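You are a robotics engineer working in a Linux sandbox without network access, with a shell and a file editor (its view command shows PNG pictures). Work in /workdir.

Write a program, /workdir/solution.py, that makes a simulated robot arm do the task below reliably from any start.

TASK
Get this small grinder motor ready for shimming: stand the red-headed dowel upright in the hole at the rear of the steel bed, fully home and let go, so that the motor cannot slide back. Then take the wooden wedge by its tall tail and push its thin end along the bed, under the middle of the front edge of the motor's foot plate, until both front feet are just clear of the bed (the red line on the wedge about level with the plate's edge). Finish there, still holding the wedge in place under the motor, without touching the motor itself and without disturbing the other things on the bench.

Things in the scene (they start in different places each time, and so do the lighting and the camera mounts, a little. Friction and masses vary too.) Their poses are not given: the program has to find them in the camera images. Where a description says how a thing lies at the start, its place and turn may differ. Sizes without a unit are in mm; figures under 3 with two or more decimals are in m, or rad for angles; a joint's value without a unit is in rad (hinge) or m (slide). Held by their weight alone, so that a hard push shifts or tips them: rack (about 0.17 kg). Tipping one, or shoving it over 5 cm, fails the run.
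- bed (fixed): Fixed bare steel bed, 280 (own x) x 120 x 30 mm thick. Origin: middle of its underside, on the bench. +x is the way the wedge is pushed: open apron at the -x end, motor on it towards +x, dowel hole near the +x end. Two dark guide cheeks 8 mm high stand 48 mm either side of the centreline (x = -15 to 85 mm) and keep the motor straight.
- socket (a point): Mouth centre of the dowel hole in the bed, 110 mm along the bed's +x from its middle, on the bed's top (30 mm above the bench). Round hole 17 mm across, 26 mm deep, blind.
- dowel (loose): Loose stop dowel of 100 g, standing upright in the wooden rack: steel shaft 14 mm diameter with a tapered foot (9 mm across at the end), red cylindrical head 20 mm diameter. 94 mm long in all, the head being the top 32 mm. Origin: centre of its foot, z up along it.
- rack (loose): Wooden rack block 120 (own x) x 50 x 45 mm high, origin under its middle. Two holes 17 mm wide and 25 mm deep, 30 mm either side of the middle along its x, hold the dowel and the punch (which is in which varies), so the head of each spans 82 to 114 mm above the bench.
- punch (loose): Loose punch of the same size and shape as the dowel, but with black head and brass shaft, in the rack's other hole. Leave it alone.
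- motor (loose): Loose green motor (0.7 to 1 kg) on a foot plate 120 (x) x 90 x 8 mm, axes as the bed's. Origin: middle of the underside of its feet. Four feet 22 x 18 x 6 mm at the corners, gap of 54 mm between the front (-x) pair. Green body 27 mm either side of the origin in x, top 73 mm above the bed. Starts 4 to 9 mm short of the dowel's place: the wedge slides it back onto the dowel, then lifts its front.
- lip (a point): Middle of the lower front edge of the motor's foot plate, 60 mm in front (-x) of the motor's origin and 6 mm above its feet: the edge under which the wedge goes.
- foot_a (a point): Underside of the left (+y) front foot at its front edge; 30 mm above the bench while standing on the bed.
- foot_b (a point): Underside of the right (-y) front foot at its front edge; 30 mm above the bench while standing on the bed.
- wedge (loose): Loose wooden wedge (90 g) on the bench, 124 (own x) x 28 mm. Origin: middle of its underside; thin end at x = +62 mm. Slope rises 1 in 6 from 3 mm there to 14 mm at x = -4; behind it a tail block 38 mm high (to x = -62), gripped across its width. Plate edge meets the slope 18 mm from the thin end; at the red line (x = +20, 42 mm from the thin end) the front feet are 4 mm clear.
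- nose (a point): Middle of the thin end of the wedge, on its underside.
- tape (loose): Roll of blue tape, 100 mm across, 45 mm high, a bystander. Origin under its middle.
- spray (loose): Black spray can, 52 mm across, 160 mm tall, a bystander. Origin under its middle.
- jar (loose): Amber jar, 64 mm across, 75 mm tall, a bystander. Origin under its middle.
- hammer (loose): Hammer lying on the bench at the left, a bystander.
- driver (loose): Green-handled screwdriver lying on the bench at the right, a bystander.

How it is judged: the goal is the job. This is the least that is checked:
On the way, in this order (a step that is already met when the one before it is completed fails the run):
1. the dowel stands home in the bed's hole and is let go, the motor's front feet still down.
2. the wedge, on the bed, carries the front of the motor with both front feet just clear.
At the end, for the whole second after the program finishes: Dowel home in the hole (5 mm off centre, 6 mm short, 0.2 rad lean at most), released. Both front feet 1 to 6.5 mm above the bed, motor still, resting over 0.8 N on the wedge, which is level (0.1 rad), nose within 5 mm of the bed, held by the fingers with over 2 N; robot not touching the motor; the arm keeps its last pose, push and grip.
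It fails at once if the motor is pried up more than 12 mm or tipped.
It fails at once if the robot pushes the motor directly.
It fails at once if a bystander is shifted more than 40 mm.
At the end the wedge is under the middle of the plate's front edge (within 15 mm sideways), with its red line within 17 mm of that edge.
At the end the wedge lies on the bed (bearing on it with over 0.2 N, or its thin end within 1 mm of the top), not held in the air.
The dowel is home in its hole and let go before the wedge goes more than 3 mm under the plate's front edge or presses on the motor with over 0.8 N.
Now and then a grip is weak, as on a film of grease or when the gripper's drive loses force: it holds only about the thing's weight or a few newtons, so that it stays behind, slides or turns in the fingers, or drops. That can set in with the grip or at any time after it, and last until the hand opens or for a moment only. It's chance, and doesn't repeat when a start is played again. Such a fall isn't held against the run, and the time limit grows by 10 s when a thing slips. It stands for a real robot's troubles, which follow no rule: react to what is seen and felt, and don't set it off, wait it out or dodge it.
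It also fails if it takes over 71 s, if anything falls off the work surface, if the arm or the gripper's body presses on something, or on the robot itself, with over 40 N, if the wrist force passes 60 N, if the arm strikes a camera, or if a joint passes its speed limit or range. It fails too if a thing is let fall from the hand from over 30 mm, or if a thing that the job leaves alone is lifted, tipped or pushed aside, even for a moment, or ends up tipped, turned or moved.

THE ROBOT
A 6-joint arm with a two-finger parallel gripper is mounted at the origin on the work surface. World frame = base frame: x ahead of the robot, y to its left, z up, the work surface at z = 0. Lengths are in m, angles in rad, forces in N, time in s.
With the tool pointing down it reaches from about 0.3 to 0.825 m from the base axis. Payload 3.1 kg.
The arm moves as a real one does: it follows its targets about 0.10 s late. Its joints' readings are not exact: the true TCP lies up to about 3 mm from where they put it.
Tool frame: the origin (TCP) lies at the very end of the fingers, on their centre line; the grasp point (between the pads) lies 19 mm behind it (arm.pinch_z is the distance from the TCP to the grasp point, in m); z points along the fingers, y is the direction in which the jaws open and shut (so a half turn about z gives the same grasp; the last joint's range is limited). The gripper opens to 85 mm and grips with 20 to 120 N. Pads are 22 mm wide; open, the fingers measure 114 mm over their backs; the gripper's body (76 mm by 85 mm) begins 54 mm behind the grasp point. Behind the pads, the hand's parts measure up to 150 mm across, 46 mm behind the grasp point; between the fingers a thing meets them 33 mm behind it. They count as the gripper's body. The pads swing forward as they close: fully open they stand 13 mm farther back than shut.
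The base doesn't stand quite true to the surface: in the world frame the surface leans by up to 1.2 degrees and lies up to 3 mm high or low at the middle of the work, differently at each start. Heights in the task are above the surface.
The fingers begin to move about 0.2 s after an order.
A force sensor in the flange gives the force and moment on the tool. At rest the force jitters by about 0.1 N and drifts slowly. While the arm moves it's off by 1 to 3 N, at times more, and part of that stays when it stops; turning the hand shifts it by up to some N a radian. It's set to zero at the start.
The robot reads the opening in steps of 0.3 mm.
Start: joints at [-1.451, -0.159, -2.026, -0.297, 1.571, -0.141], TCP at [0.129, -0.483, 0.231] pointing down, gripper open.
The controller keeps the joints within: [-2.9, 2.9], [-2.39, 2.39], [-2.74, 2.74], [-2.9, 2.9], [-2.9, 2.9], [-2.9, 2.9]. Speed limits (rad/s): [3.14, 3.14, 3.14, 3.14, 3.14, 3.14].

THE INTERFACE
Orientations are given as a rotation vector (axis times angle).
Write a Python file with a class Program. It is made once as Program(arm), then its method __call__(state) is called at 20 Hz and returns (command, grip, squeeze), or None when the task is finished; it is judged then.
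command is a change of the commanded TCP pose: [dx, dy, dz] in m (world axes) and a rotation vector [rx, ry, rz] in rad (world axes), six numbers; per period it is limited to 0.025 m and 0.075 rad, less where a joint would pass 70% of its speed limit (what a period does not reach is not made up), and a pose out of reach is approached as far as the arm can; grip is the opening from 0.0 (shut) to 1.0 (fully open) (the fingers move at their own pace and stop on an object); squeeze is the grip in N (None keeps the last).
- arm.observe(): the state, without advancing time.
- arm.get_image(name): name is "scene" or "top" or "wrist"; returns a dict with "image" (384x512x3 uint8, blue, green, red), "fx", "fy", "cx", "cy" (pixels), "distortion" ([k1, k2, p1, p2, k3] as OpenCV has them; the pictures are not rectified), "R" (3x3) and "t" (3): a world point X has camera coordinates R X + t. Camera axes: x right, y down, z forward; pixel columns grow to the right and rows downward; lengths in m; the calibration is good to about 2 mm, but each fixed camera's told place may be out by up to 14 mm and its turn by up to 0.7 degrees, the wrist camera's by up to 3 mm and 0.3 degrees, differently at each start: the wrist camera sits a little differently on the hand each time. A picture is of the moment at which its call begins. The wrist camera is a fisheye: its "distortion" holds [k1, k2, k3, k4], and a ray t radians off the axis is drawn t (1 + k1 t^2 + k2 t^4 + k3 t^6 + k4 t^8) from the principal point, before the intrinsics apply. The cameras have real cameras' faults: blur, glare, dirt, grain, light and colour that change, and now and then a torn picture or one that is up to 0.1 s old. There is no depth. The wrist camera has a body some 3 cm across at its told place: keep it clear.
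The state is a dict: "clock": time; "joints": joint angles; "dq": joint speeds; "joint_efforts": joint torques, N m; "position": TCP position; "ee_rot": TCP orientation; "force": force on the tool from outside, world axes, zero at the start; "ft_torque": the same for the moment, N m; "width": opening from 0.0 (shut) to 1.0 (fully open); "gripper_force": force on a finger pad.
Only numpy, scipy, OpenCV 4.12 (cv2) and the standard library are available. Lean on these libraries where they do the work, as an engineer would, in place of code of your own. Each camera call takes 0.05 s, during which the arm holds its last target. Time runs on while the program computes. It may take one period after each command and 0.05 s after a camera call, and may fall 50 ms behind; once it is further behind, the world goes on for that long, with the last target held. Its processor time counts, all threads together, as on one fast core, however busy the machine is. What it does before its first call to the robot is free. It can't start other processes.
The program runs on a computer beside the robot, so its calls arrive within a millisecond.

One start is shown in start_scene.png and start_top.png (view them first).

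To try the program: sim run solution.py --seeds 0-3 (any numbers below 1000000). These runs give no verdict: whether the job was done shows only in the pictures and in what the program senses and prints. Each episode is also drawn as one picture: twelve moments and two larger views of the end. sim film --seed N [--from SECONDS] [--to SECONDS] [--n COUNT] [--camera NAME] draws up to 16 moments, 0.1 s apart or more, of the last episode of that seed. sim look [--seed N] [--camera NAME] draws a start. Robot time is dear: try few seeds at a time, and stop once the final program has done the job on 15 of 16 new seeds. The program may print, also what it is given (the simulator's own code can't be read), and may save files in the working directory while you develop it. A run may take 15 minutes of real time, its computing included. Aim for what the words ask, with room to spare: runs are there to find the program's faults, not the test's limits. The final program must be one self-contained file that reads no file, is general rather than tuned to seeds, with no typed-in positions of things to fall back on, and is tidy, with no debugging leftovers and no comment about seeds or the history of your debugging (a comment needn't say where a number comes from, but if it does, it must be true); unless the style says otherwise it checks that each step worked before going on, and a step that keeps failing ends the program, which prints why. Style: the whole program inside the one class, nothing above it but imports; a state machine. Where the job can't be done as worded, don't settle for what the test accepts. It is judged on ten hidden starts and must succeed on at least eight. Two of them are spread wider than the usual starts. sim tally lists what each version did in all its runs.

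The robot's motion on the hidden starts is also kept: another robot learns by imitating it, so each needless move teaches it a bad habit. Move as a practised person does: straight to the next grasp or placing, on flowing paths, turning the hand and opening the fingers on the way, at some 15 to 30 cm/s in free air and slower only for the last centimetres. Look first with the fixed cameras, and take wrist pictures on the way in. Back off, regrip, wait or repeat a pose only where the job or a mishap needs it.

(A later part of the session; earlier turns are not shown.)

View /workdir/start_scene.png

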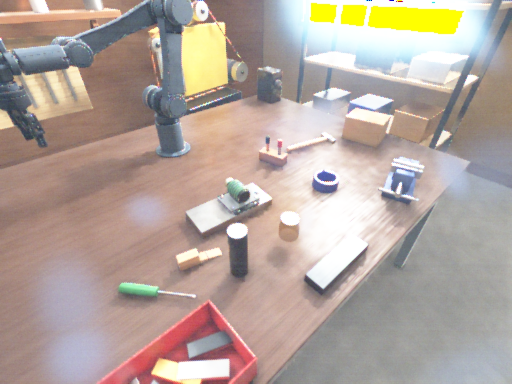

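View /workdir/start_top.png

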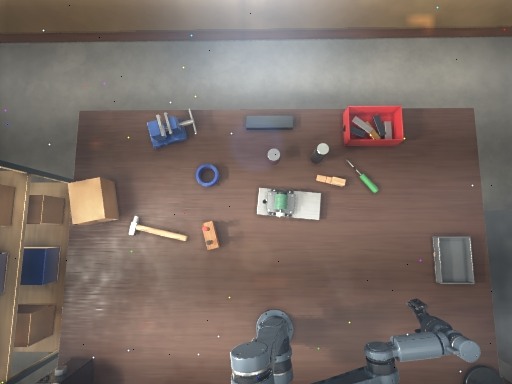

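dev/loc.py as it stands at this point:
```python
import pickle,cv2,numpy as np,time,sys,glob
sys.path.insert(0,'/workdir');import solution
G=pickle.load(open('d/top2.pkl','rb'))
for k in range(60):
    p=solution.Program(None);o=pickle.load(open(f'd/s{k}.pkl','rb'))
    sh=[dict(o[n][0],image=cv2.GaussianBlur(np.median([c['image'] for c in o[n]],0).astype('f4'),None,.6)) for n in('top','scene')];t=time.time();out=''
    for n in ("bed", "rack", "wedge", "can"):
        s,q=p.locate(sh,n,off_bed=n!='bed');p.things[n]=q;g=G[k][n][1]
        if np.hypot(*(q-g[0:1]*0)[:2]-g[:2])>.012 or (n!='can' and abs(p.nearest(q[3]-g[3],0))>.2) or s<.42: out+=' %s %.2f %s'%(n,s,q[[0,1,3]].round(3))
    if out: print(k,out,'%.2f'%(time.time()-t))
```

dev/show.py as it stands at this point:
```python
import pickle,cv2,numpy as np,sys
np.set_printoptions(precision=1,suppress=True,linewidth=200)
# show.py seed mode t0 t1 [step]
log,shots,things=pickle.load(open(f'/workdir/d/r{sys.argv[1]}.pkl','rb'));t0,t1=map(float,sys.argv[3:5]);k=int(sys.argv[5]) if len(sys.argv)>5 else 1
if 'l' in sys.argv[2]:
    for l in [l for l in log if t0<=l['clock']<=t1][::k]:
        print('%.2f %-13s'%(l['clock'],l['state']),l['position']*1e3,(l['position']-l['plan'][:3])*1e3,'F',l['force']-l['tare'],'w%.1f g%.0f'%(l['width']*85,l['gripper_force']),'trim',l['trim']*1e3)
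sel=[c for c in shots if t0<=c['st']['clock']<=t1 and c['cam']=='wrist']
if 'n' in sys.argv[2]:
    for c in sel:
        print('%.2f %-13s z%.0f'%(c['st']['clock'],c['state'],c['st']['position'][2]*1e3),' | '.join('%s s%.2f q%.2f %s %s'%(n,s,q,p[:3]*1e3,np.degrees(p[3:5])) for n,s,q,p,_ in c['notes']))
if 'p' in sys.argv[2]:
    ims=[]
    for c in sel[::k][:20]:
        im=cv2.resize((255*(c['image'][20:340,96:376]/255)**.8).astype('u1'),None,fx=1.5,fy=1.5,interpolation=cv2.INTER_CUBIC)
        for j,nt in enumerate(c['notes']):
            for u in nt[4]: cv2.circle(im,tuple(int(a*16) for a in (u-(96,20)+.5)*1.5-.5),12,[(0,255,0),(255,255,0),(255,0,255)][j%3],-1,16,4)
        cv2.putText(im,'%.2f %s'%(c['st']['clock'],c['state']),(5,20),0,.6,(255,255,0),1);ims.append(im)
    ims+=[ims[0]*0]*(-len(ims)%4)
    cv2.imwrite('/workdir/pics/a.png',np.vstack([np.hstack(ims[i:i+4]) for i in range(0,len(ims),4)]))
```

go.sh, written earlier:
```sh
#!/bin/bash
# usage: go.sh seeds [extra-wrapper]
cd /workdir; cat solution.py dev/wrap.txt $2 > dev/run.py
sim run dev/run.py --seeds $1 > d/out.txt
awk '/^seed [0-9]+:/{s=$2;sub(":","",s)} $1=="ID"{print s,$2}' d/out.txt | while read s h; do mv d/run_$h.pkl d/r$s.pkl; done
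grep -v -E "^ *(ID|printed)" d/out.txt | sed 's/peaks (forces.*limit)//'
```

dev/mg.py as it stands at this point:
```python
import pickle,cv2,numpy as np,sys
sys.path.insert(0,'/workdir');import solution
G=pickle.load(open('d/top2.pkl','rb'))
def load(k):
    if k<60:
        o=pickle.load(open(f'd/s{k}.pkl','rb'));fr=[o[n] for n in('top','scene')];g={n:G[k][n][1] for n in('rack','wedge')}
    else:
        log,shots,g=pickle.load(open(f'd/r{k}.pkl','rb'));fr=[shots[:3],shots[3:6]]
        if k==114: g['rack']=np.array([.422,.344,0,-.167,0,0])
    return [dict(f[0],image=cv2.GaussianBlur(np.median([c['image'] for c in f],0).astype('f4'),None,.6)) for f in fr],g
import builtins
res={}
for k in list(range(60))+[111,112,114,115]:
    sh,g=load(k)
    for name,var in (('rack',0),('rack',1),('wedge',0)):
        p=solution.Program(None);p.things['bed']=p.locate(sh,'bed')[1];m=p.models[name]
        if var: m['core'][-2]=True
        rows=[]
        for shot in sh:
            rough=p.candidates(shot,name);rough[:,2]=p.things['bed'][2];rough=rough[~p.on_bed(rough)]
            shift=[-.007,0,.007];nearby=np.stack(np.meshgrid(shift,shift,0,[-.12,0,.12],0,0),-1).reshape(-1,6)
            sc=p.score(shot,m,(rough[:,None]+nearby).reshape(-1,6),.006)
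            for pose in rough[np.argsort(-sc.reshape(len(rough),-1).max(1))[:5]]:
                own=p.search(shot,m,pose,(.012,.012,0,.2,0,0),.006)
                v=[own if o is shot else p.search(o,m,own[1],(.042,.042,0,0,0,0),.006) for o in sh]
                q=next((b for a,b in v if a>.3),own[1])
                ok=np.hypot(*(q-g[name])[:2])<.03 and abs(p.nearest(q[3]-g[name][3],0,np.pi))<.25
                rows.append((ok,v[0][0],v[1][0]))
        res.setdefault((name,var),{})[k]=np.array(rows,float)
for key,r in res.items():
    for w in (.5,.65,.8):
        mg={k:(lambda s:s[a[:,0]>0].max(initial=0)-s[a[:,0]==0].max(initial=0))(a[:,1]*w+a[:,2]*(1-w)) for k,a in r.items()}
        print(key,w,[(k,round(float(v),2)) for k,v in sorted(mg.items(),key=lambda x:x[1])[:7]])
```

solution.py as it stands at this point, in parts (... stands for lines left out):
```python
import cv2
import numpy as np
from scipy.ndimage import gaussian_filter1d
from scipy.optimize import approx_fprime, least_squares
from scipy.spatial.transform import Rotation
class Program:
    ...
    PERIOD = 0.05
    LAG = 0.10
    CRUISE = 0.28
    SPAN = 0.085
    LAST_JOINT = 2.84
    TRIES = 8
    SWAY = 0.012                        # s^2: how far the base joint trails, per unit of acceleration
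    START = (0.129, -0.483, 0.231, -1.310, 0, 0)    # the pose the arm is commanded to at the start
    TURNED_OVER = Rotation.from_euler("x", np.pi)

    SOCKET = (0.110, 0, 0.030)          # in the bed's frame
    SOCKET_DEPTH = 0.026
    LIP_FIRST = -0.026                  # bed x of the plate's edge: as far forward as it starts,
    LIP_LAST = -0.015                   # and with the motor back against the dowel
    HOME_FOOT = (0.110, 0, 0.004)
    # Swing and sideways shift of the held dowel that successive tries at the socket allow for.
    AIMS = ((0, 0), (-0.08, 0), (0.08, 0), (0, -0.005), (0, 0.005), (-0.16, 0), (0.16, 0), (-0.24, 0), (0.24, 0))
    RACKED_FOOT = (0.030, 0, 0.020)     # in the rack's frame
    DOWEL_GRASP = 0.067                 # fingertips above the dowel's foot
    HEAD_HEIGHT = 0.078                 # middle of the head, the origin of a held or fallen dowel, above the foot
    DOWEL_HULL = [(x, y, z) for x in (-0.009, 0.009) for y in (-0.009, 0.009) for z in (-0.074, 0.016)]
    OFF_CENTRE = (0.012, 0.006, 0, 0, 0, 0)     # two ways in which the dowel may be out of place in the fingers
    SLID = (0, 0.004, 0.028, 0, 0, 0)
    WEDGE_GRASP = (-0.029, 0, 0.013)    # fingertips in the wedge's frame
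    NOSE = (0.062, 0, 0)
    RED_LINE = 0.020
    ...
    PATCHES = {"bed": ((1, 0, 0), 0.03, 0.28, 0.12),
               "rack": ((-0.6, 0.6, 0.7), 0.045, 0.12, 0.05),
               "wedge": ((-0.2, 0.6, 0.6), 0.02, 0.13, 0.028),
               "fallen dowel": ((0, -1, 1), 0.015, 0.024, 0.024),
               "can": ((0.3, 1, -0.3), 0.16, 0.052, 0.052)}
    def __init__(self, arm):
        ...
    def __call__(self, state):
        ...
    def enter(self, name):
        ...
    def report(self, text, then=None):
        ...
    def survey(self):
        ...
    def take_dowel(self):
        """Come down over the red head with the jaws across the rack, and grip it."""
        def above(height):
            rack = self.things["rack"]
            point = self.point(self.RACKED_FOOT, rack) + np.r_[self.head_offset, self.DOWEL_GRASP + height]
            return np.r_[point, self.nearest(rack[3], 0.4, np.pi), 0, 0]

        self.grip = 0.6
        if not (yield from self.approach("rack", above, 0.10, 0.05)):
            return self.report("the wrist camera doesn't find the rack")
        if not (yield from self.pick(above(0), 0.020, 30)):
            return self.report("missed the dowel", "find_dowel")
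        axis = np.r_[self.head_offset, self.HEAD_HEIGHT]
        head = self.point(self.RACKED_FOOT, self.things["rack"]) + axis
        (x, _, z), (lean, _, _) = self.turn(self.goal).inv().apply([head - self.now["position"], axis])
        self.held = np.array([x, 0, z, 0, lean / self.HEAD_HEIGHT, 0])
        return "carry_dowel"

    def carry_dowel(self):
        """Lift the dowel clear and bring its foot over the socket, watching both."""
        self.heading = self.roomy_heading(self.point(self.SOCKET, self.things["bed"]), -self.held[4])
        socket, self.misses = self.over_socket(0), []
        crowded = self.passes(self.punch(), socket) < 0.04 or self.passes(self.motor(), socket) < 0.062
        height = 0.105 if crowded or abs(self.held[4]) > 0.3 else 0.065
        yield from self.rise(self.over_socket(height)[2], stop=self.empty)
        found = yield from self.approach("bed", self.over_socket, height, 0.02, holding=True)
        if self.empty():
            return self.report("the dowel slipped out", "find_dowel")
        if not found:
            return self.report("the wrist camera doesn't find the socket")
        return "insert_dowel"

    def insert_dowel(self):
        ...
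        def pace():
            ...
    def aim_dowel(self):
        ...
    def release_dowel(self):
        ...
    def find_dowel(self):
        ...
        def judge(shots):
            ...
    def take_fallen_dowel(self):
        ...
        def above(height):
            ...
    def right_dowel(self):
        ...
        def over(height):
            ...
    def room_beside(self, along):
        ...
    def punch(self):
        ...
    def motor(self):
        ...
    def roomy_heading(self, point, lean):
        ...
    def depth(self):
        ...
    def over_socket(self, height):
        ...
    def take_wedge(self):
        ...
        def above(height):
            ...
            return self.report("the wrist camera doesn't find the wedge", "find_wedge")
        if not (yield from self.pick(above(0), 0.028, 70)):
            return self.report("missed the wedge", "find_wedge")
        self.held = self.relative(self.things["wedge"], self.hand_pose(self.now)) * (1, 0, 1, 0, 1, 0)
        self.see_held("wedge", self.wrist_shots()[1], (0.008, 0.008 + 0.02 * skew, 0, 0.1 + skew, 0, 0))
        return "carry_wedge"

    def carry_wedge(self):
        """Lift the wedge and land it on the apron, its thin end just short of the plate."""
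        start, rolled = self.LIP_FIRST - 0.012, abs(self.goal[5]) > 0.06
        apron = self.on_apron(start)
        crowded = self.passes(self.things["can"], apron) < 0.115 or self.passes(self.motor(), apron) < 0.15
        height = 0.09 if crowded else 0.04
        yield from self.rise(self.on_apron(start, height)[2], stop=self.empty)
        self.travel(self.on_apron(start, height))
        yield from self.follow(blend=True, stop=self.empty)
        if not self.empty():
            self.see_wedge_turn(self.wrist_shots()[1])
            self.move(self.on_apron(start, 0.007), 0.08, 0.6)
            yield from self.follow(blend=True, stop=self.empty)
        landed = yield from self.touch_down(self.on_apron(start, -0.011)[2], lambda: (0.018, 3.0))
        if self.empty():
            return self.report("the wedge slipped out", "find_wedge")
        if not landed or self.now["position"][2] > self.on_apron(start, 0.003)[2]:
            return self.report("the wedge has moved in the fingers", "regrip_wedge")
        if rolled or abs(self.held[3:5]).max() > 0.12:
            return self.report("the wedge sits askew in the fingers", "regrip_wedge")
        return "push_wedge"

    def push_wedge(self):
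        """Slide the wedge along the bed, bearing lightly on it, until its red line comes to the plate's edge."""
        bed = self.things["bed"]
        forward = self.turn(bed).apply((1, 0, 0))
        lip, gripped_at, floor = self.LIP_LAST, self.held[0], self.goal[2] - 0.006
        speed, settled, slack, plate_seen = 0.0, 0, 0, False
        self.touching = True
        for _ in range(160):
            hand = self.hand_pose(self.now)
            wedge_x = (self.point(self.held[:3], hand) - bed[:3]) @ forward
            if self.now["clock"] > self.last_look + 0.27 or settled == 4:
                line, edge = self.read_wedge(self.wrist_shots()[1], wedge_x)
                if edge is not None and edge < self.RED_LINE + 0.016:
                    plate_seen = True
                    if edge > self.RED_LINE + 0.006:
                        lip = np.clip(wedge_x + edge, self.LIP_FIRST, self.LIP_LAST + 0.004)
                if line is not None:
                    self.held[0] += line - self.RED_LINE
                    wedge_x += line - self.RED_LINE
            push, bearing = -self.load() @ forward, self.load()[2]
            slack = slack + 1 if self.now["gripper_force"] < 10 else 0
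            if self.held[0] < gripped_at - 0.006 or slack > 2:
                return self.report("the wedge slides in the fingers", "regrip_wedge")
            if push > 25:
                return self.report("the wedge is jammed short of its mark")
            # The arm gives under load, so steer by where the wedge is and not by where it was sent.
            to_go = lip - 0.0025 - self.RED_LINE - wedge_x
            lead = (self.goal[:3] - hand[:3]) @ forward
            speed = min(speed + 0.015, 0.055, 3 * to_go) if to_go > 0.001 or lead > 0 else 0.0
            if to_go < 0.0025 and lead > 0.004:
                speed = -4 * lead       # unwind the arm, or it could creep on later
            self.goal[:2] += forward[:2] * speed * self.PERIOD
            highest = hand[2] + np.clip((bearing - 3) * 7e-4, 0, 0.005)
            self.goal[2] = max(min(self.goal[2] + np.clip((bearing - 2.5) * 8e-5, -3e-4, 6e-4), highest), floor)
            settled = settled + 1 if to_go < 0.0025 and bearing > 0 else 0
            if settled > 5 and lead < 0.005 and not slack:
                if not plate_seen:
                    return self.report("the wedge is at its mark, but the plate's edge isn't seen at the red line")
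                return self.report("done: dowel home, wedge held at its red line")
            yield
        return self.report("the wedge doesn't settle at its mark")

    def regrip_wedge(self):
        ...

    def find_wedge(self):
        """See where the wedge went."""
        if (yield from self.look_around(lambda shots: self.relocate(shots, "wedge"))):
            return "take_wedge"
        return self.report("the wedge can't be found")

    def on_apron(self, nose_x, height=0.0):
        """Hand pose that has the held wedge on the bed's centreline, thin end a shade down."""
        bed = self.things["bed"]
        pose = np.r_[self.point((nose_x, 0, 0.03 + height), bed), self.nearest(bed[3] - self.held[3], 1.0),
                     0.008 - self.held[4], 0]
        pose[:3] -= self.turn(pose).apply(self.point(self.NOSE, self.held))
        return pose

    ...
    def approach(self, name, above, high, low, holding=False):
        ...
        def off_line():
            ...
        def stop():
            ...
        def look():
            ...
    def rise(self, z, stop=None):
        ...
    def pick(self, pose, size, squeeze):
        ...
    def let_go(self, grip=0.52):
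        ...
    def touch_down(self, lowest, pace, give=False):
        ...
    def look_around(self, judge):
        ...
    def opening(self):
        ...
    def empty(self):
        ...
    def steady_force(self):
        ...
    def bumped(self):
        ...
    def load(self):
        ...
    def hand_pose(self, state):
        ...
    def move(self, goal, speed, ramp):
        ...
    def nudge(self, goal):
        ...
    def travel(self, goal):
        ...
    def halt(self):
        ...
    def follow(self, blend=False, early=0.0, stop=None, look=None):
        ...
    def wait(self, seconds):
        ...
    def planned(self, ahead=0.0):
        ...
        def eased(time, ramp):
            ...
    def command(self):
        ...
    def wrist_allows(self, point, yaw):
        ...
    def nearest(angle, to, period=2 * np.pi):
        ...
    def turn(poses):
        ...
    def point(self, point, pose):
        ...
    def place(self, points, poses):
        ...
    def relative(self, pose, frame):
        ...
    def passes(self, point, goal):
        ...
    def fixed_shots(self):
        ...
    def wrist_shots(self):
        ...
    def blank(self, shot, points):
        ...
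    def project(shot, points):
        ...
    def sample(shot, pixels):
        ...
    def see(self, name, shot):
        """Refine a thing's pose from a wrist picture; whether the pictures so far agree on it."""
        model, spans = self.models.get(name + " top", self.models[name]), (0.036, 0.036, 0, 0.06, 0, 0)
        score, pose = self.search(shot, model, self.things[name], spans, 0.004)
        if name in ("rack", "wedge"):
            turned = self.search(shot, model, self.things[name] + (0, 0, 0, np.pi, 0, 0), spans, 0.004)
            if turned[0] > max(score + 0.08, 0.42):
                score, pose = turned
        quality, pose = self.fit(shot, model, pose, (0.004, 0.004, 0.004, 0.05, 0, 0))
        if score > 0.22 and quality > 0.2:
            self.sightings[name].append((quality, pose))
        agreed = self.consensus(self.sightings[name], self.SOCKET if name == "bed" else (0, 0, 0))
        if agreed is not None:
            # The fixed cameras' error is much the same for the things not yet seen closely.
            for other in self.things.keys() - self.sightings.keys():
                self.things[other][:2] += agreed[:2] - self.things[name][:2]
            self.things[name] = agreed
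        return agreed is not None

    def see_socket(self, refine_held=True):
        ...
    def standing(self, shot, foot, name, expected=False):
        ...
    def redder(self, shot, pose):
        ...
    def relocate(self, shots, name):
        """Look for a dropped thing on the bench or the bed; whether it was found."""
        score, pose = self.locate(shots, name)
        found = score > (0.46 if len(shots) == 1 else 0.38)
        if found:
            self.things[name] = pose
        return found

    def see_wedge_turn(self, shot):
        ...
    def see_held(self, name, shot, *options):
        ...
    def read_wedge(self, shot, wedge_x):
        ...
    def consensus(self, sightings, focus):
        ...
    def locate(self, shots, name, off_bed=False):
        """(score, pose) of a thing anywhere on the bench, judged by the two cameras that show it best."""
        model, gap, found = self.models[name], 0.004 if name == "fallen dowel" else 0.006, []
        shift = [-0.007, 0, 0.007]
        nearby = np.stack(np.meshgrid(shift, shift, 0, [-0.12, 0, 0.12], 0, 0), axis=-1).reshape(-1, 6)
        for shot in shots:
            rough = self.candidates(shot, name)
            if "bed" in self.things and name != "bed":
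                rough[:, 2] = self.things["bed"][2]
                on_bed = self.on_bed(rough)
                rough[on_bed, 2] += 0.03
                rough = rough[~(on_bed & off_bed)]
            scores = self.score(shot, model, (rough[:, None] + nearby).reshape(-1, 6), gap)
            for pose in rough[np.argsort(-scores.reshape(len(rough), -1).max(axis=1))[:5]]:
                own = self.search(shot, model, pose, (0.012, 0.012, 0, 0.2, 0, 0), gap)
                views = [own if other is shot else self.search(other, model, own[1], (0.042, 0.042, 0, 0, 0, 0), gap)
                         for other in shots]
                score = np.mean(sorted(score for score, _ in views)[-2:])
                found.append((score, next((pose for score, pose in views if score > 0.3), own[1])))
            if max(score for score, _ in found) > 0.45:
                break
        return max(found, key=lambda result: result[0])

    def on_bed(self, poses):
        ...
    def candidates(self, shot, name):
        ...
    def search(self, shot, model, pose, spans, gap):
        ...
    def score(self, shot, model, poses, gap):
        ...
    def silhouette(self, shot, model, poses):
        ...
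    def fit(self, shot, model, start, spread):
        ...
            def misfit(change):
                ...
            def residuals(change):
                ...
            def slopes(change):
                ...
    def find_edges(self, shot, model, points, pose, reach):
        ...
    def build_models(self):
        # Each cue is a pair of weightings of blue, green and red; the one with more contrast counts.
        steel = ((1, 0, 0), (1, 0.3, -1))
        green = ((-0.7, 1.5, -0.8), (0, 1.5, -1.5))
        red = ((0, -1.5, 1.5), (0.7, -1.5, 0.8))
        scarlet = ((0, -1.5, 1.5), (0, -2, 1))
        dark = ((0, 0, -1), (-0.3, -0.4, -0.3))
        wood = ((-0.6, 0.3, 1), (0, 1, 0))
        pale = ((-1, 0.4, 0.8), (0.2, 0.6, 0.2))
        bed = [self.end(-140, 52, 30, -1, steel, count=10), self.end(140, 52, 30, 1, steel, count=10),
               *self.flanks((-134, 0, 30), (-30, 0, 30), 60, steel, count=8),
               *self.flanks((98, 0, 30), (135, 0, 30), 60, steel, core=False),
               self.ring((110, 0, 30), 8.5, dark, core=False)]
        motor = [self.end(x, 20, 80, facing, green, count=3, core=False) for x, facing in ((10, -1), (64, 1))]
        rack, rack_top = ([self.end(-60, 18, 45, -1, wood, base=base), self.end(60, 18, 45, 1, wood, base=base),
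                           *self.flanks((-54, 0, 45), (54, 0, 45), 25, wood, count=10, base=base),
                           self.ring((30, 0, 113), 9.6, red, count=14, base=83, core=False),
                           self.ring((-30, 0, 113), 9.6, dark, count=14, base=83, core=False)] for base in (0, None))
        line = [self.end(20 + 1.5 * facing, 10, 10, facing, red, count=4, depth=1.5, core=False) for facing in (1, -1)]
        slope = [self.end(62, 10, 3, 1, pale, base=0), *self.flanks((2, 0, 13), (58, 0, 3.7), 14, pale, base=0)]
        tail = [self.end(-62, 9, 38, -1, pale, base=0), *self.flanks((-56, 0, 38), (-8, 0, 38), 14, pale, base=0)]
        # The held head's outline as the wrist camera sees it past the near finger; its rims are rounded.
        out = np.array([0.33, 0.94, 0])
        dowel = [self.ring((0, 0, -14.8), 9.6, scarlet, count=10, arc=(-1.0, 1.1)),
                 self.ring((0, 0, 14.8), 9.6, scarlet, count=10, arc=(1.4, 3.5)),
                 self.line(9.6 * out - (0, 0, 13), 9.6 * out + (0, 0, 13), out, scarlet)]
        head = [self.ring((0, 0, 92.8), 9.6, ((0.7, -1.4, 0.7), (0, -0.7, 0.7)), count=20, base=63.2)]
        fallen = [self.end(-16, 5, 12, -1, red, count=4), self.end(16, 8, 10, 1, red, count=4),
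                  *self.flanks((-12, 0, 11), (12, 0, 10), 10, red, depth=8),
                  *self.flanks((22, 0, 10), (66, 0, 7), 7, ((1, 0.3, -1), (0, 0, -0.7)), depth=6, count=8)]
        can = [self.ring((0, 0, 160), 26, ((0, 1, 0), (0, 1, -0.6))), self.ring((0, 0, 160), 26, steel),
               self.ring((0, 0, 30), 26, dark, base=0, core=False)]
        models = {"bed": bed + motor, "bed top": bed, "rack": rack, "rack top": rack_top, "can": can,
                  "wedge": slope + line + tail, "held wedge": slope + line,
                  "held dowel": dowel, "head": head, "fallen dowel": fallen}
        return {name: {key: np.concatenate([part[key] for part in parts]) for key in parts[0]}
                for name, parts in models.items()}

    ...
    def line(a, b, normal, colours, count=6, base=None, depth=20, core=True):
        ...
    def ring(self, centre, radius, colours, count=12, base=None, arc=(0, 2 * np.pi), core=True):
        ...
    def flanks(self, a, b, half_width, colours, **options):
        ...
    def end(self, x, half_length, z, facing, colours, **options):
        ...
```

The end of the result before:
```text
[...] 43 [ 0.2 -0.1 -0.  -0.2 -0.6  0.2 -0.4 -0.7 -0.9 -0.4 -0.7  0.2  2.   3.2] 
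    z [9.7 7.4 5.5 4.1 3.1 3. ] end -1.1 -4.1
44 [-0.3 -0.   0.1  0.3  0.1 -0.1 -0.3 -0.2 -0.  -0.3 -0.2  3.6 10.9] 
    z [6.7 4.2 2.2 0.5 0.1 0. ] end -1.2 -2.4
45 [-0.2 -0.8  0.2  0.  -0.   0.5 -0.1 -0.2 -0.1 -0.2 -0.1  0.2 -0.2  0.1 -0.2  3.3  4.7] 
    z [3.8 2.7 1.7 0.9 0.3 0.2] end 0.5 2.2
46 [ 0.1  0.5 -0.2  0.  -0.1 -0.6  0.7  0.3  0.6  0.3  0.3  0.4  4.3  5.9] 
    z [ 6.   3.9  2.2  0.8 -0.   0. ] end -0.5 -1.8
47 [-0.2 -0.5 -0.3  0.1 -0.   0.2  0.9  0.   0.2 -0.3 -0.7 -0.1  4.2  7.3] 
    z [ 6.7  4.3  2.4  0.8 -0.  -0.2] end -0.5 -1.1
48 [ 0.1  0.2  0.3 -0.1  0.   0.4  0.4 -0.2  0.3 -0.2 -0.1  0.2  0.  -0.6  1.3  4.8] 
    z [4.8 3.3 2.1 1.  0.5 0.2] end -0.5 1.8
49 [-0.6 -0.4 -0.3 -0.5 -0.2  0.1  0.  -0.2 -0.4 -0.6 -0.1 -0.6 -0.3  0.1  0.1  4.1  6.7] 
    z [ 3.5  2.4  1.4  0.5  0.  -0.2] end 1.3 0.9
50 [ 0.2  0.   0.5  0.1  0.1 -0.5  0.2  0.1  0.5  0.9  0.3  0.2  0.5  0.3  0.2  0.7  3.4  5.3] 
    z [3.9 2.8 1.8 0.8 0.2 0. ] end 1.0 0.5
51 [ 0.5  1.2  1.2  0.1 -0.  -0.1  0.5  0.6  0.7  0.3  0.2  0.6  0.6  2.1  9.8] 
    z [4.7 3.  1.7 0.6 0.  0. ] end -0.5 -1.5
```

```bash
cd /workdir && sed -i 's/np.hypot(\*(q-g\[name\])\[:2\])/np.hypot(*(q[:2]-g[name][:2]))/' dev/mg.py && python3 dev/mg.py
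```

```text
('rack', 0) 0.5 [(52, -0.48), (40, -0.43), (7, -0.42), (45, -0.42), (33, -0.42), (59, -0.41), (114, -0.04)]
('rack', 0) 0.65 [(52, -0.5), (40, -0.47), (45, -0.47), (7, -0.46), (59, -0.43), (33, -0.43), (114, 0.01)]
('rack', 0) 0.8 [(45, -0.52), (40, -0.52), (52, -0.51), (7, -0.5), (59, -0.46), (33, -0.45), (41, 0.05)]
('rack', 1) 0.5 [(52, -0.43), (40, -0.43), (7, -0.42), (45, -0.42), (33, -0.42), (59, -0.41), (56, 0.02)]
('rack', 1) 0.65 [(40, -0.47), (45, -0.47), (7, -0.46), (52, -0.46), (59, -0.43), (33, -0.43), (56, 0.05)]
('rack', 1) 0.8 [(45, -0.52), (40, -0.52), (7, -0.5), (52, -0.49), (59, -0.46), (33, -0.45), (19, 0.07)]
('wedge', 0) 0.5 [(13, 0.05), (8, 0.09), (23, 0.09), (37, 0.09), (16, 0.1), (50, 0.11), (26, 0.11)]
('wedge', 0) 0.65 [(13, 0.07), (8, 0.08), (37, 0.1), (50, 0.11), (23, 0.11), (16, 0.11), (52, 0.12)]
('wedge', 0) 0.8 [(13, 0.07), (8, 0.08), (37, 0.1), (52, 0.1), (114, 0.1), (23, 0.1), (2, 0.1)]
```

```bash
cd /workdir && cat >> dev/mg.py <<'E'
for var in (0,1):
    r=res['rack',var];skip=(52,40,7,45,33,59)
    print(var,'margins',[(k,round(float(v),2)) for k,v in sorted({k:a[a[:,0]>0,1:].mean(1).max(initial=0)-a[a[:,0]==0,1:].mean(1).max(initial=0) for k,a in r.items() if k not in skip}.items(),key=lambda x:x[1])[:10]])
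    print('  min true',sorted(round(a[a[:,0]>0,1:].mean(1).max(initial=0),2) for k,a in r.items() if k not in skip)[:6])
for k in (40,45,33): print(k,G[k]['rack'][1].round(2),pickle.load(open(f'd/r{k}.pkl','rb'))[2]['rack'].round(2))
E
python3 dev/mg.py | tail -7
```

```text
0 margins [(114, -0.04), (41, 0.03), (19, 0.03), (38, 0.04), (56, 0.04), (42, 0.04), (34, 0.06), (13, 0.06), (54, 0.06), (43, 0.07)]
  min true [np.float64(0.38), np.float64(0.42), np.float64(0.43), np.float64(0.45), np.float64(0.45), np.float64(0.45)]
1 margins [(56, 0.02), (114, 0.02), (19, 0.04), (38, 0.04), (41, 0.05), (12, 0.07), (16, 0.07), (42, 0.07), (14, 0.07), (44, 0.08)]
  min true [np.float64(0.38), np.float64(0.41), np.float64(0.44), np.float64(0.44), np.float64(0.44), np.float64(0.45)]
40 [0.5  0.04 0.   6.03 0.  ] [0.47 0.32 0.   5.98 0.   0.  ]
45 [0.63 0.09 0.   3.32 0.  ] [0.54 0.29 0.   3.07 0.   0.  ]
33 [0.49 0.21 0.   2.79 0.  ] [ 0.41  0.46 -0.    3.1   0.    0.  ]
```

```bash
cd /workdir && python3 - <<'E'
s=open('dev/mg.py').read()
s=s[:s.index("for key,r in res.items()")]
s=s.replace("(('rack',0),('rack',1),('wedge',0))","(('rack',2),('rack',3),('rack',4))")
s=s.replace("        if var: m['core'][-2]=True\n","""        m['core'][-2]=True;m['colours'][-28:-14]={2:((1,-2,1),(1,-2,1)),3:((0.7,-2,1),(0,-2,1)),4:((1,-2,1),(0.3,-2,1.2))}[var]
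""")
s=s.replace("for k in list(range(60))+[111,112,114,115]:","for k in [k for k in range(60) if k not in (52,40,7,45,33,59)]+[111,112,114,115]:")
s+='''
for key,r in res.items():
  for w in (.5,.7):
    W=np.array([w,1-w]);t={k:(a[a[:,0]>0,1:]@W).max(initial=0) for k,a in r.items()}
    print(key,w,[(k,round(float(v),2)) for k,v in sorted({k:t[k]-(a[a[:,0]==0,1:]@W).max(initial=0) for k,a in r.items()}.items(),key=lambda x:x[1])[:7]],np.sort(list(t.values()))[:3].round(2))
'''
open('dev/mg2.py','w').write(s)
E
python3 dev/mg2.py
```

```text
('rack', 2) 0.5 [(56, 0.02), (19, 0.03), (38, 0.04), (114, 0.05), (41, 0.06), (12, 0.07), (44, 0.07)] [0.37 0.41 0.43]
('rack', 2) 0.7 [(19, 0.06), (56, 0.06), (41, 0.07), (44, 0.07), (38, 0.08), (114, 0.12), (42, 0.13)] [0.41 0.43 0.46]
('rack', 3) 0.5 [(19, 0.01), (56, 0.03), (114, 0.04), (38, 0.04), (22, 0.05), (34, 0.05), (41, 0.05)] [0.39 0.41 0.42]
('rack', 3) 0.7 [(19, 0.05), (41, 0.06), (56, 0.07), (38, 0.08), (44, 0.08), (34, 0.08), (22, 0.11)] [0.43 0.43 0.46]
('rack', 4) 0.5 [(19, 0.02), (56, 0.02), (38, 0.04), (41, 0.05), (34, 0.05), (114, 0.07), (12, 0.07)] [0.39 0.41 0.43]
('rack', 4) 0.7 [(19, 0.05), (41, 0.06), (56, 0.06), (44, 0.07), (38, 0.08), (34, 0.08), (8, 0.1)] [0.42 0.43 0.46]
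```

```bash
cd /workdir && cp solution.py dev/v9.py && python3 - <<'E'
s=open('solution.py').read()
def rep(a,b):
    global s
    assert s.count(a)==1,(s.count(a),a)
    s=s.replace(a,b)
def cut(a,b,new=''):
    global s
    i=s.index(a);j=s.index(b,i);s=s[:i]+new+s[j:]
cut("        rack, rack_top = (","        line = [",'''
        def rack(base, head_cue, head_needed):
            return [self.end(-60, 18, 45, -1, wood, base=base), self.end(60, 18, 45, 1, wood, base=base),
                    *self.flanks((-54, 0, 45), (54, 0, 45), 25, wood, count=10, base=base),
                    self.ring((30, 0, 113), 9.6, head_cue, count=14, base=83, core=head_needed),
                    self.ring((-30, 0, 113), 9.6, dark, count=14, base=83, core=False)]

''')
cut('        models = {"bed"','        return {name: {key','''        models = {"bed": bed + motor, "bed top": bed, "can": can,
                  "rack": rack(0, ((1, -2, 1), (1, -2, 1)), True), "rack top": rack(None, red, False),
                  "wedge": slope + line + tail, "held wedge": slope + line,
                  "held dowel": dowel, "head": head, "fallen dowel": fallen}
''')
rep('''"""(score, pose) of a thing anywhere on the bench, judged by the two cameras that show it best."""''',
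'''"""(score, pose) of a thing anywhere on the bench.

        The two pictures that show it best are the judges, and the earlier in the list counts double.
        """''')
rep('''                score = np.mean(sorted(score for score, _ in views)[-2:])
''','''                judges = np.sort(np.argsort([score for score, _ in views])[-2:])
                score = np.average([views[i][0] for i in judges], weights=(2, 1)[:len(judges)])
''')
rep('''        if score > 0.22 and quality > 0.2:
''','''        if score > 0.22 and quality > (0.42 if name in ("rack", "wedge") else 0.2):
''')
rep('''self.report("the wrist camera doesn't find the rack")''','''self.report("the wrist camera doesn't find the rack", "find_rack")''')
rep('''    def carry_dowel(self):''','''    def find_rack(self):
        """Look again for a rack that isn't where the fixed cameras put it."""
        if (yield from self.look_around(lambda shots: self.relocate(shots, "rack"))):
            return "take_dowel"
        return self.report("the rack can't be found")

    def carry_dowel(self):''')
rep("self.held[0], self.goal[2] - 0.006","self.held[0], self.goal[2] - 0.018")
rep('''            self.goal[2] = max(min(self.goal[2] + np.clip((bearing - 2.5) * 8e-5, -3e-4, 6e-4), highest), floor)
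''','''            lowest = max(hand[2] - 0.007, floor)
            self.goal[2] = max(min(self.goal[2] + np.clip((bearing - 2.5) * 8e-5, -3e-4, 6e-4), highest), lowest)
''')
rep("Look for a dropped thing on the bench","Look for a lost thing on the bench")
open('solution.py','w').write(s)
E
python3 dev/loc.py
cat > dev/wr.txt <<'E'

Base2=Program
class Program(Base2):
    def survey(s):
        r=yield from Base2.survey(s)
        s.things['rack']=s.things['rack']+(-.05,.03,0,2.5,0,0)
        return r
E
dev/go.sh 114; dev/go.sh 114 dev/wr.txt
```

```text
3  can 0.60 [ 0.781 -0.217  2.875] 0.45
4  can 0.58 [ 0.714 -0.215  0.067] 0.39
7  rack 0.47 [0.569 0.402 2.9  ] 0.39
8  can 0.57 [ 0.756 -0.234  0.033] 0.39
10  can 0.59 [ 0.756 -0.247  3.208] 0.40
21  can 0.54 [ 0.744 -0.142  0.2  ] 0.41
26  can 0.58 [ 0.736 -0.174  3.275] 0.41
31  can 0.58 [ 0.775 -0.182  3.275] 0.43
33  rack 0.44 [0.411 0.465 3.008] 0.54
34  can 0.58 [ 0.775 -0.209  3.308] 0.41
35  can 0.59 [ 0.719 -0.223  3.242] 0.43
36  can 0.58 [ 0.756 -0.184  3.275] 0.42
37  can 0.59 [ 0.735 -0.256  0.   ] 0.41
39  can 0.54 [ 0.77  -0.19  -0.233] 0.40
40  rack 0.48 [0.458 0.303 6.001] can 0.57 [ 0.721 -0.189  3.208] 0.42
44  can 0.58 [ 0.793 -0.217  3.075] 0.42
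45  rack 0.47 [0.564 0.275 3.108] 0.41
49  can 0.58 [ 0.768 -0.25   3.308] 0.40
50  can 0.56 [ 0.741 -0.213  0.133] 0.39
52  rack 0.47 [0.483 0.389 3.142] can 0.58 [ 0.744 -0.212  0.1  ] 0.39
59  rack 0.44 [0.505 0.41  0.275] 0.53
seed 114: ran (20.62 s, 0.33 s of it while the program computed)
  : {'wrist_N': 13.33, 'joint_speed': 0.48}
    19.3 s, push_wedge: done: dowel home, wedge held at its red line
    take_dowel@0.0 carry_dowel@5.9 insert_dowel@8.8 (True 7.6) release_dowel@10.4 [bed 1.00] take_wedge@11.2 carry_wedge@14.8 (True 10.0) push_wedge@17.3 None@19.3
    20/- 20/- 20/- 21/45 20/39 20/28 -/23 -/23 [ 0.8 -4.7  2.5]
seed 114 drawn, picture: /workdir/pics/film_156_114.png
1 run
seed 114: ran (25.29 s, 0.29 s of it while the program computed)
  : {'wrist_N': 13.08, 'joint_speed': 0.49}
    7.2 s, take_dowel: the wrist camera doesn't find the rack
    locate rack 1 0.5 [0.426 0.364 0.    6.142 0.    0.   ]
    24.0 s, push_wedge: done: dowel home, wedge held at its red line
    take_dowel@0.0 find_rack@7.2 take_dowel@8.0 carry_dowel@10.7 insert_dowel@13.5 (True 7.8) release_dowel@15.1 [bed 0.95] take_wedge@15.9 carry_wedge@19.5 (True 9.8) push_wedge@22.0 None@24.0
    20/- 20/- 20/- 20/44 20/39 20/27 -/23 -/23 [ 0.5 -3.7  1.8]
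seed 114 drawn, picture: /workdir/pics/film_157_114.png
1 run
```

```bash
cd /workdir && cat > dev/cc.py <<'E'
import pickle,cv2,numpy as np,sys
sys.path[:0]=['/workdir','/workdir/dev'];import solution,v9
w={}
for k in range(60):
    o=pickle.load(open(f'd/s{k}.pkl','rb'))
    sh=[dict(o[n][0],image=cv2.GaussianBlur(np.median([c['image'] for c in o[n]],0).astype('f4'),None,.6)) for n in('top','scene')]
    P=[m.Program(None) for m in (solution,v9)]
    for n in ("bed", "rack", "wedge", "can"):
        for p in P: p.things[n]=p.locate(sh,n,off_bed=n!='bed')[1]
        d=P[0].things[n]-P[1].things[n]
        if np.hypot(*d[:2])>.012 or n!='can' and abs(p.nearest(d[3],0))>.2: print(k,n,P[0].things[n].round(3),P[1].things[n].round(3))
print('compared')
E
python3 dev/cc.py
cat > dev/hi.txt <<'E'

Base2=Program
class Program(Base2):
    def push_wedge(s):
        s.move(s.goal+(0,0,0.007,0,0,0),.05,.2);yield from s.follow();yield from s.wait(.4)
        return (yield from Base2.push_wedge(s))
E
dev/go.sh 115 dev/hi.txt; python3 dev/show.py 115 l 17 40 2 | grep push
```

```text
compared
seed 115: ran (20.92 s, 0.22 s of it while the program computed)
  : {'wrist_N': 30.01, 'joint_speed': 0.44}
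    19.6 s, push_wedge: the wedge is jammed short of its mark
    take_dowel@0.0 carry_dowel@5.6 insert_dowel@8.9 (True 7.1) release_dowel@10.6 [bed 0.95] take_wedge@11.4 carry_wedge@15.0 (True 8.4) push_wedge@17.7 None@19.6
    20/- 20/- 20/- 20/- [  4.3 -26.    2.7]
seed 115 drawn, picture: /workdir/pics/film_158_115.png
1 run
17.72 push_wedge    [675.8 -11.1  38.4] [ 1.4 -0.7 -0.6] F [-0.7 -0.1  7. ] w26.8 g70 trim [-0.2 -0.2 -0.1]
17.82 push_wedge    [675.8 -11.1  38.5] [ 1.4 -0.7 -3.5] F [-0.6  0.1  7. ] w26.8 g70 trim [-0.2 -0.2 -0.1]
17.92 push_wedge    [674.8 -11.2  38.4] [ 0.5 -0.8 -6.4] F [ 1.  -0.3  4.7] w26.8 g70 trim [-0.1 -0.1 -0.1]
18.02 push_wedge    [673.  -11.3  38.9] [-1.4 -0.9 -6.6] F [-0.1 -0.2 -0.8] w26.8 g69 trim [-0.1 -0.1 -0.1]
18.12 push_wedge    [672.8 -11.4  41.1] [-1.5 -1.  -4.4] F [-0.1 -0.6  0.2] w26.8 g69 trim [-0.1 -0.1 -0. ]
18.22 push_wedge    [672.9 -11.4  42.4] [-1.5 -1.  -3. ] F [-0.4 -0.1 -0.6] w26.8 g69 trim [-0.1 -0.1 -0. ]
18.32 push_wedge    [673.  -11.4  43.4] [-1.4 -1.  -2.1] F [-0.6  0.1 -0.4] w26.8 g69 trim [-0.1 -0.  -0. ]
18.42 push_wedge    [673.  -11.4  43.9] [-1.3 -1.  -1.5] F [-0.2 -0.3 -0.6] w26.8 g69 trim [-0. -0. -0.]
18.52 push_wedge    [673.1 -11.4  44.3] [-1.3 -1.  -1.2] F [-0.3 -0.4 -0.3] w26.8 g69 trim [-0. -0. -0.]
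18.67 push_wedge    [673.1 -11.4  44.4] [-0.8 -3.2  0.3] F [-0.7 -0.3 -0.2] w26.8 g69 trim [-0. -0. -0.]
18.77 push_wedge    [673.1 -11.3  44.4] [ 0.1 -8.   0.8] F [-0.  -0.3 -0.4] w26.8 g69 trim [-0. -0. -0.]
18.87 push_wedge    [673.1 -10.9  44.4] [  1.1 -13.    1.2] F [-0.3 -0.9 -0.4] w26.8 g69 trim [-0. -0. -0.]
19.02 push_wedge    [674.   -0.4  45.5] [ 3.1 -7.9  2.6] F [ 0.6 -0.2  0.6] w26.8 g69 trim [-0. -0. -0.]
19.12 push_wedge    [672.4   2.   44.6] [  2.6 -10.9   2.1] F [ 0.  -2.4 -0. ] w26.8 g69 trim [-0. -0. -0.]
19.27 push_wedge    [670.5  10.7  43.4] [ 1.7 -7.6  1.3] F [ 0.5 -4.1  0.5] w26.8 g69 trim [-0. -0. -0.]
19.37 push_wedge    [670.   12.   43.7] [  2.3 -11.7   1.7] F [  1.4 -11.3   1.8] w26.8 g69 trim [-0. -0. -0.]
19.47 push_wedge    [669.7  12.9  44.5] [  3.  -16.2   2.6] F [  3.  -19.2   2. ] w26.8 g69 trim [-0. -0. -0.]
19.62 push_wedge    [669.3  13.6  45.3] [  3.1 -18.2   3.3] F [  4.3 -26.    2.7] w26.8 g70 trim [-0. -0. -0.]
```

```bash
cd /workdir && python3 - <<'E'
s=open('solution.py').read()
def rep(a,b):
    global s
    assert s.count(a)==1,(s.count(a),a)
    s=s.replace(a,b)
rep("speed, settled, slack, plate_seen = 0.0, 0, 0, False","speed, settled, slack, seated, plate_seen = 0.0, 0, 0, False, False")
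rep('''                return self.report("the wedge is jammed short of its mark")
''','''                nose = (self.point(self.point(self.NOSE, self.held), self.goal) - bed[:3]) @ forward
                self.move(self.goal - np.r_[forward * (nose - self.NOSE_START), 0, 0, 0], 0.08, 0.25)
                yield from self.follow()
                return self.report("the wedge jammed short of its mark", "regrip_wedge")
''')
rep('''            speed = min(speed + 0.015, 0.055, 3 * to_go) if to_go > 0.001 or lead > 0 else 0.0
''','''            seated = seated or bearing > 1.5
            speed = min(speed + 0.015, 0.055, 3 * to_go) if seated and (to_go > 0.001 or lead > 0) else 0.0
''')
rep("for _ in range(160):","for _ in range(200):")
rep('''    HOME_FOOT =''','''    NOSE_START = -0.038                 # bed x of the wedge's thin end before the push
    HOME_FOOT =''')
i=s.index("    def carry_wedge");j=s.index("    def push_wedge");b=s[i:j]
b=b.replace('''        start, rolled = self.LIP_FIRST - 0.012, abs(self.goal[5]) > 0.06
        apron = self.on_apron(start)
''','''        apron, rolled = self.on_apron(0), abs(self.goal[5]) > 0.06
''').replace("on_apron(start, ","on_apron(")
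s=s[:i]+b+s[j:]
rep("def on_apron(self, nose_x, height=0.0):","def on_apron(self, height):")
rep("the held wedge on the bed's centreline, thin end a shade down.","the held wedge this far over its place before the push, thin end a shade down.")
rep('''        pose = np.r_[self.point((nose_x, 0, 0.03 + height), bed), self.nearest(bed[3] - self.held[3], 1.0),
                     0.008 - self.held[4], 0]
''','''        nose = self.point((self.NOSE_START, 0, 0.03 + height), bed)
        pose = np.r_[nose, self.nearest(bed[3] - self.held[3], 1.0), 0.008 - self.held[4], 0]
''')
open('solution.py','w').write(s)
E
cat > dev/jam.txt <<'E'

Base2=Program
class Program(Base2):
    def load(s):
        f=Base2.load(s)
        return f+(0,0,2.5) if s.state=='push_wedge' and s.entries['push_wedge']==1 else f
    def push_wedge(s):
        if s.entries['push_wedge']==1:
            s.move(s.goal+(0,0,0.008,0,0,0),.05,.2);yield from s.follow();yield from s.wait(.4)
        return (yield from Base2.push_wedge(s))
E
dev/go.sh 115 dev/hi.txt; dev/go.sh 115 dev/jam.txt; dev/go.sh 22 dev/i1.txt; awk 'length>120{print FNR": "length}' solution.py; sed -n '/def carry_wedge/,/def find_wedge/p' solution.py
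```

```text
seed 115: ran (23.78 s, 0.23 s of it while the program computed)
  : {'wrist_N': 10.66, 'joint_speed': 0.44}
    22.5 s, push_wedge: done: dowel home, wedge held at its red line
    take_dowel@0.0 carry_dowel@5.6 insert_dowel@8.9 (True 7.2) release_dowel@10.6 [bed 1.00] take_wedge@11.4 carry_wedge@15.0 (True 7.9) push_wedge@17.6 None@22.5
    20/- 20/- 20/- 20/- 20/- 20/- 20/- 20/- 20/- 20/51 20/44 21/33 -/24 -/22 [ 0.2 -3.4  2. ]
seed 115 drawn, picture: /workdir/pics/film_159_115.png
1 run
seed 115: ran (25.42 s, 0.23 s of it while the program computed)
  : {'wrist_N': 28.11, 'joint_speed': 0.44}
    20.5 s, push_wedge: the wedge jammed short of its mark
    24.1 s, push_wedge: done: dowel home, wedge held at its red line
    take_dowel@0.0 carry_dowel@5.6 insert_dowel@8.9 (True 7.0) release_dowel@10.6 [bed 0.95] take_wedge@11.4 carry_wedge@15.0 (True 7.6) push_wedge@17.6 regrip_wedge@20.5 push_wedge@21.9 None@24.1
    20/- 20/- 20/- 20/- 20/- 20/- 20/- 20/- 20/- 20/54 20/39 20/26 -/23 [ 0.3 -3.7  2. ]
seed 115 drawn, picture: /workdir/pics/film_160_115.png
1 run
seed 22: ran (30.27 s, 0.23 s of it while the program computed)
  : {'wrist_N': 14.0, 'joint_speed': 0.45}
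    6.8 s, carry_dowel: the dowel slipped out
    7.6 s, find_dowel: the dowel stands in the rack
    19.6 s, carry_wedge: the wedge slipped out
    locate wedge 1 0.64 [ 5.900e-01 -2.470e-01 -1.000e-03  1.987e+00  0.000e+00  0.000e+00]
    26.4 s, push_wedge: the wedge slides in the fingers
    29.0 s, push_wedge: done: dowel home, wedge held at its red line
    take_dowel@0.0 carry_dowel@6.1 find_dowel@6.8 [bed 0.05] [rack 0.95] take_dowel@7.6 carry_dowel@9.7 insert_dowel@12.6 (True 5.3) release_dowel@14.3 [bed 1.00] take_wedge@15.1 carry_wedge@18.8 (False 47.9) find_wedge@19.6 take_wedge@20.4 carry_wedge@22.4 (True 8.4) push_wedge@25.1 regrip_wedge@26.4 push_wedge@27.8 None@29.0
    20/- 20/- 20/54 20/40 17/38 9/- 21/39 20/40 20/30 -/21 -/23 [ 0.8 -3.5  3. ]
seed 22 drawn, picture: /workdir/pics/film_161_22.png
1 run
    def carry_wedge(self):
        """Lift the wedge and land it on the apron, its thin end just short of the plate."""
        apron, rolled = self.on_apron(0), abs(self.goal[5]) > 0.06
        crowded = self.passes(self.things["can"], apron) < 0.115 or self.passes(self.motor(), apron) < 0.15
        height = 0.09 if crowded else 0.04
        yield from self.rise(self.on_apron(height)[2], stop=self.empty)
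        self.travel(self.on_apron(height))
        yield from self.follow(blend=True, stop=self.empty)
        if not self.empty():
            self.see_wedge_turn(self.wrist_shots()[1])
            self.move(self.on_apron(0.007), 0.08, 0.6)
            yield from self.follow(blend=True, stop=self.empty)
        landed = yield from self.touch_down(self.on_apron(-0.011)[2], lambda: (0.018, 3.0))
        if self.empty():
            return self.report("the wedge slipped out", "find_wedge")
        if not landed or self.now["position"][2] > self.on_apron(0.003)[2]:
            return self.report("the wedge has moved in the fingers", "regrip_wedge")
        if rolled or abs(self.held[3:5]).max() > 0.12:
            return self.report("the wedge sits askew in the fingers", "regrip_wedge")
        return "push_wedge"

    def push_wedge(self):
        """Slide the wedge along the bed, bearing lightly on it, until its red line comes to the plate's edge."""
        bed = self.things["bed"]
        forward = self.turn(bed).apply((1, 0, 0))
        lip, gripped_at, floor = self.LIP_LAST, self.held[0], self.goal[2] - 0.018
        speed, settled, slack, seated, plate_seen = 0.0, 0, 0, False, False
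        self.touching = True
        for _ in range(200):
            hand = self.hand_pose(self.now)
            wedge_x = (self.point(self.held[:3], hand) - bed[:3]) @ forward
            if self.now["clock"] > self.last_look + 0.27 or settled == 4:
                line, edge = self.read_wedge(self.wrist_shots()[1], wedge_x)
                if edge is not None and edge < self.RED_LINE + 0.016:
                    plate_seen = True
                    if edge > self.RED_LINE + 0.006:
                        lip = np.clip(wedge_x + edge, self.LIP_FIRST, self.LIP_LAST + 0.004)
                if line is not None:
                    self.held[0] += line - self.RED_LINE
                    wedge_x += line - self.RED_LINE
            push, bearing = -self.load() @ forward, self.load()[2]
            slack = slack + 1 if self.now["gripper_force"] < 10 else 0
            if self.held[0] < gripped_at - 0.006 or slack > 2:
                return self.report("the wedge slides in the fingers", "regrip_wedge")
            if push > 25:
                nose = (self.point(self.point(self.NOSE, self.held), self.goal) - bed[:3]) @ forward
                self.move(self.goal - np.r_[forward * (nose - self.NOSE_START), 0, 0, 0], 0.08, 0.25)
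                yield from self.follow()
                return self.report("the wedge jammed short of its mark", "regrip_wedge")
            # The arm gives under load, so steer by where the wedge is and not by where it was sent.
            to_go = lip - 0.0025 - self.RED_LINE - wedge_x
            lead = (self.goal[:3] - hand[:3]) @ forward
            seated = seated or bearing > 1.5
            speed = min(speed + 0.015, 0.055, 3 * to_go) if seated and (to_go > 0.001 or lead > 0) else 0.0
            if to_go < 0.0025 and lead > 0.004:
                speed = -4 * lead       # unwind the arm, or it could creep on later
            self.goal[:2] += forward[:2] * speed * self.PERIOD
            highest = hand[2] + np.clip((bearing - 3) * 7e-4, 0, 0.005)
            lowest = max(hand[2] - 0.007, floor)
            self.goal[2] = max(min(self.goal[2] + np.clip((bearing - 2.5) * 8e-5, -3e-4, 6e-4), highest), lowest)
            settled = settled + 1 if to_go < 0.0025 and bearing > 0 else 0
            if settled > 5 and lead < 0.005 and not slack:
                if not plate_seen:
                    return self.report("the wedge is at its mark, but the plate's edge isn't seen at the red line")
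                return self.report("done: dowel home, wedge held at its red line")
            yield
        return self.report("the wedge doesn't settle at its mark")

    def regrip_wedge(self):
        """Let the wedge lie on the bed and take its tail afresh."""
        self.moves, self.goal[:3] = [], self.now["position"]
        yield from self.let_go()
        hand, bed = self.hand_pose(self.now), self.things["bed"]
        wedge = np.r_[self.point(self.held[:3], hand)[:2], bed[2] + 0.029, hand[3] + self.held[3], 0, 0]
        self.held = self.relative(wedge, hand)
        line, _ = self.read_wedge(self.wrist_shots()[1], 0.0)
        if line is not None:
            wedge[:3] = self.point((line - self.RED_LINE, 0, 0), wedge)
        self.move(np.r_[self.point(self.WEDGE_GRASP, wedge), wedge[3:]], 0.06, 0.25)
        yield from self.follow(early=0.1)
        self.tare = self.steady_force()
        if not (yield from self.pick(self.goal, 0.028, 70)):
            return self.report("missed the wedge", "find_wedge")
        self.held = self.relative(wedge, self.hand_pose(self.now))
        return "push_wedge"

    def find_wedge(self):
```

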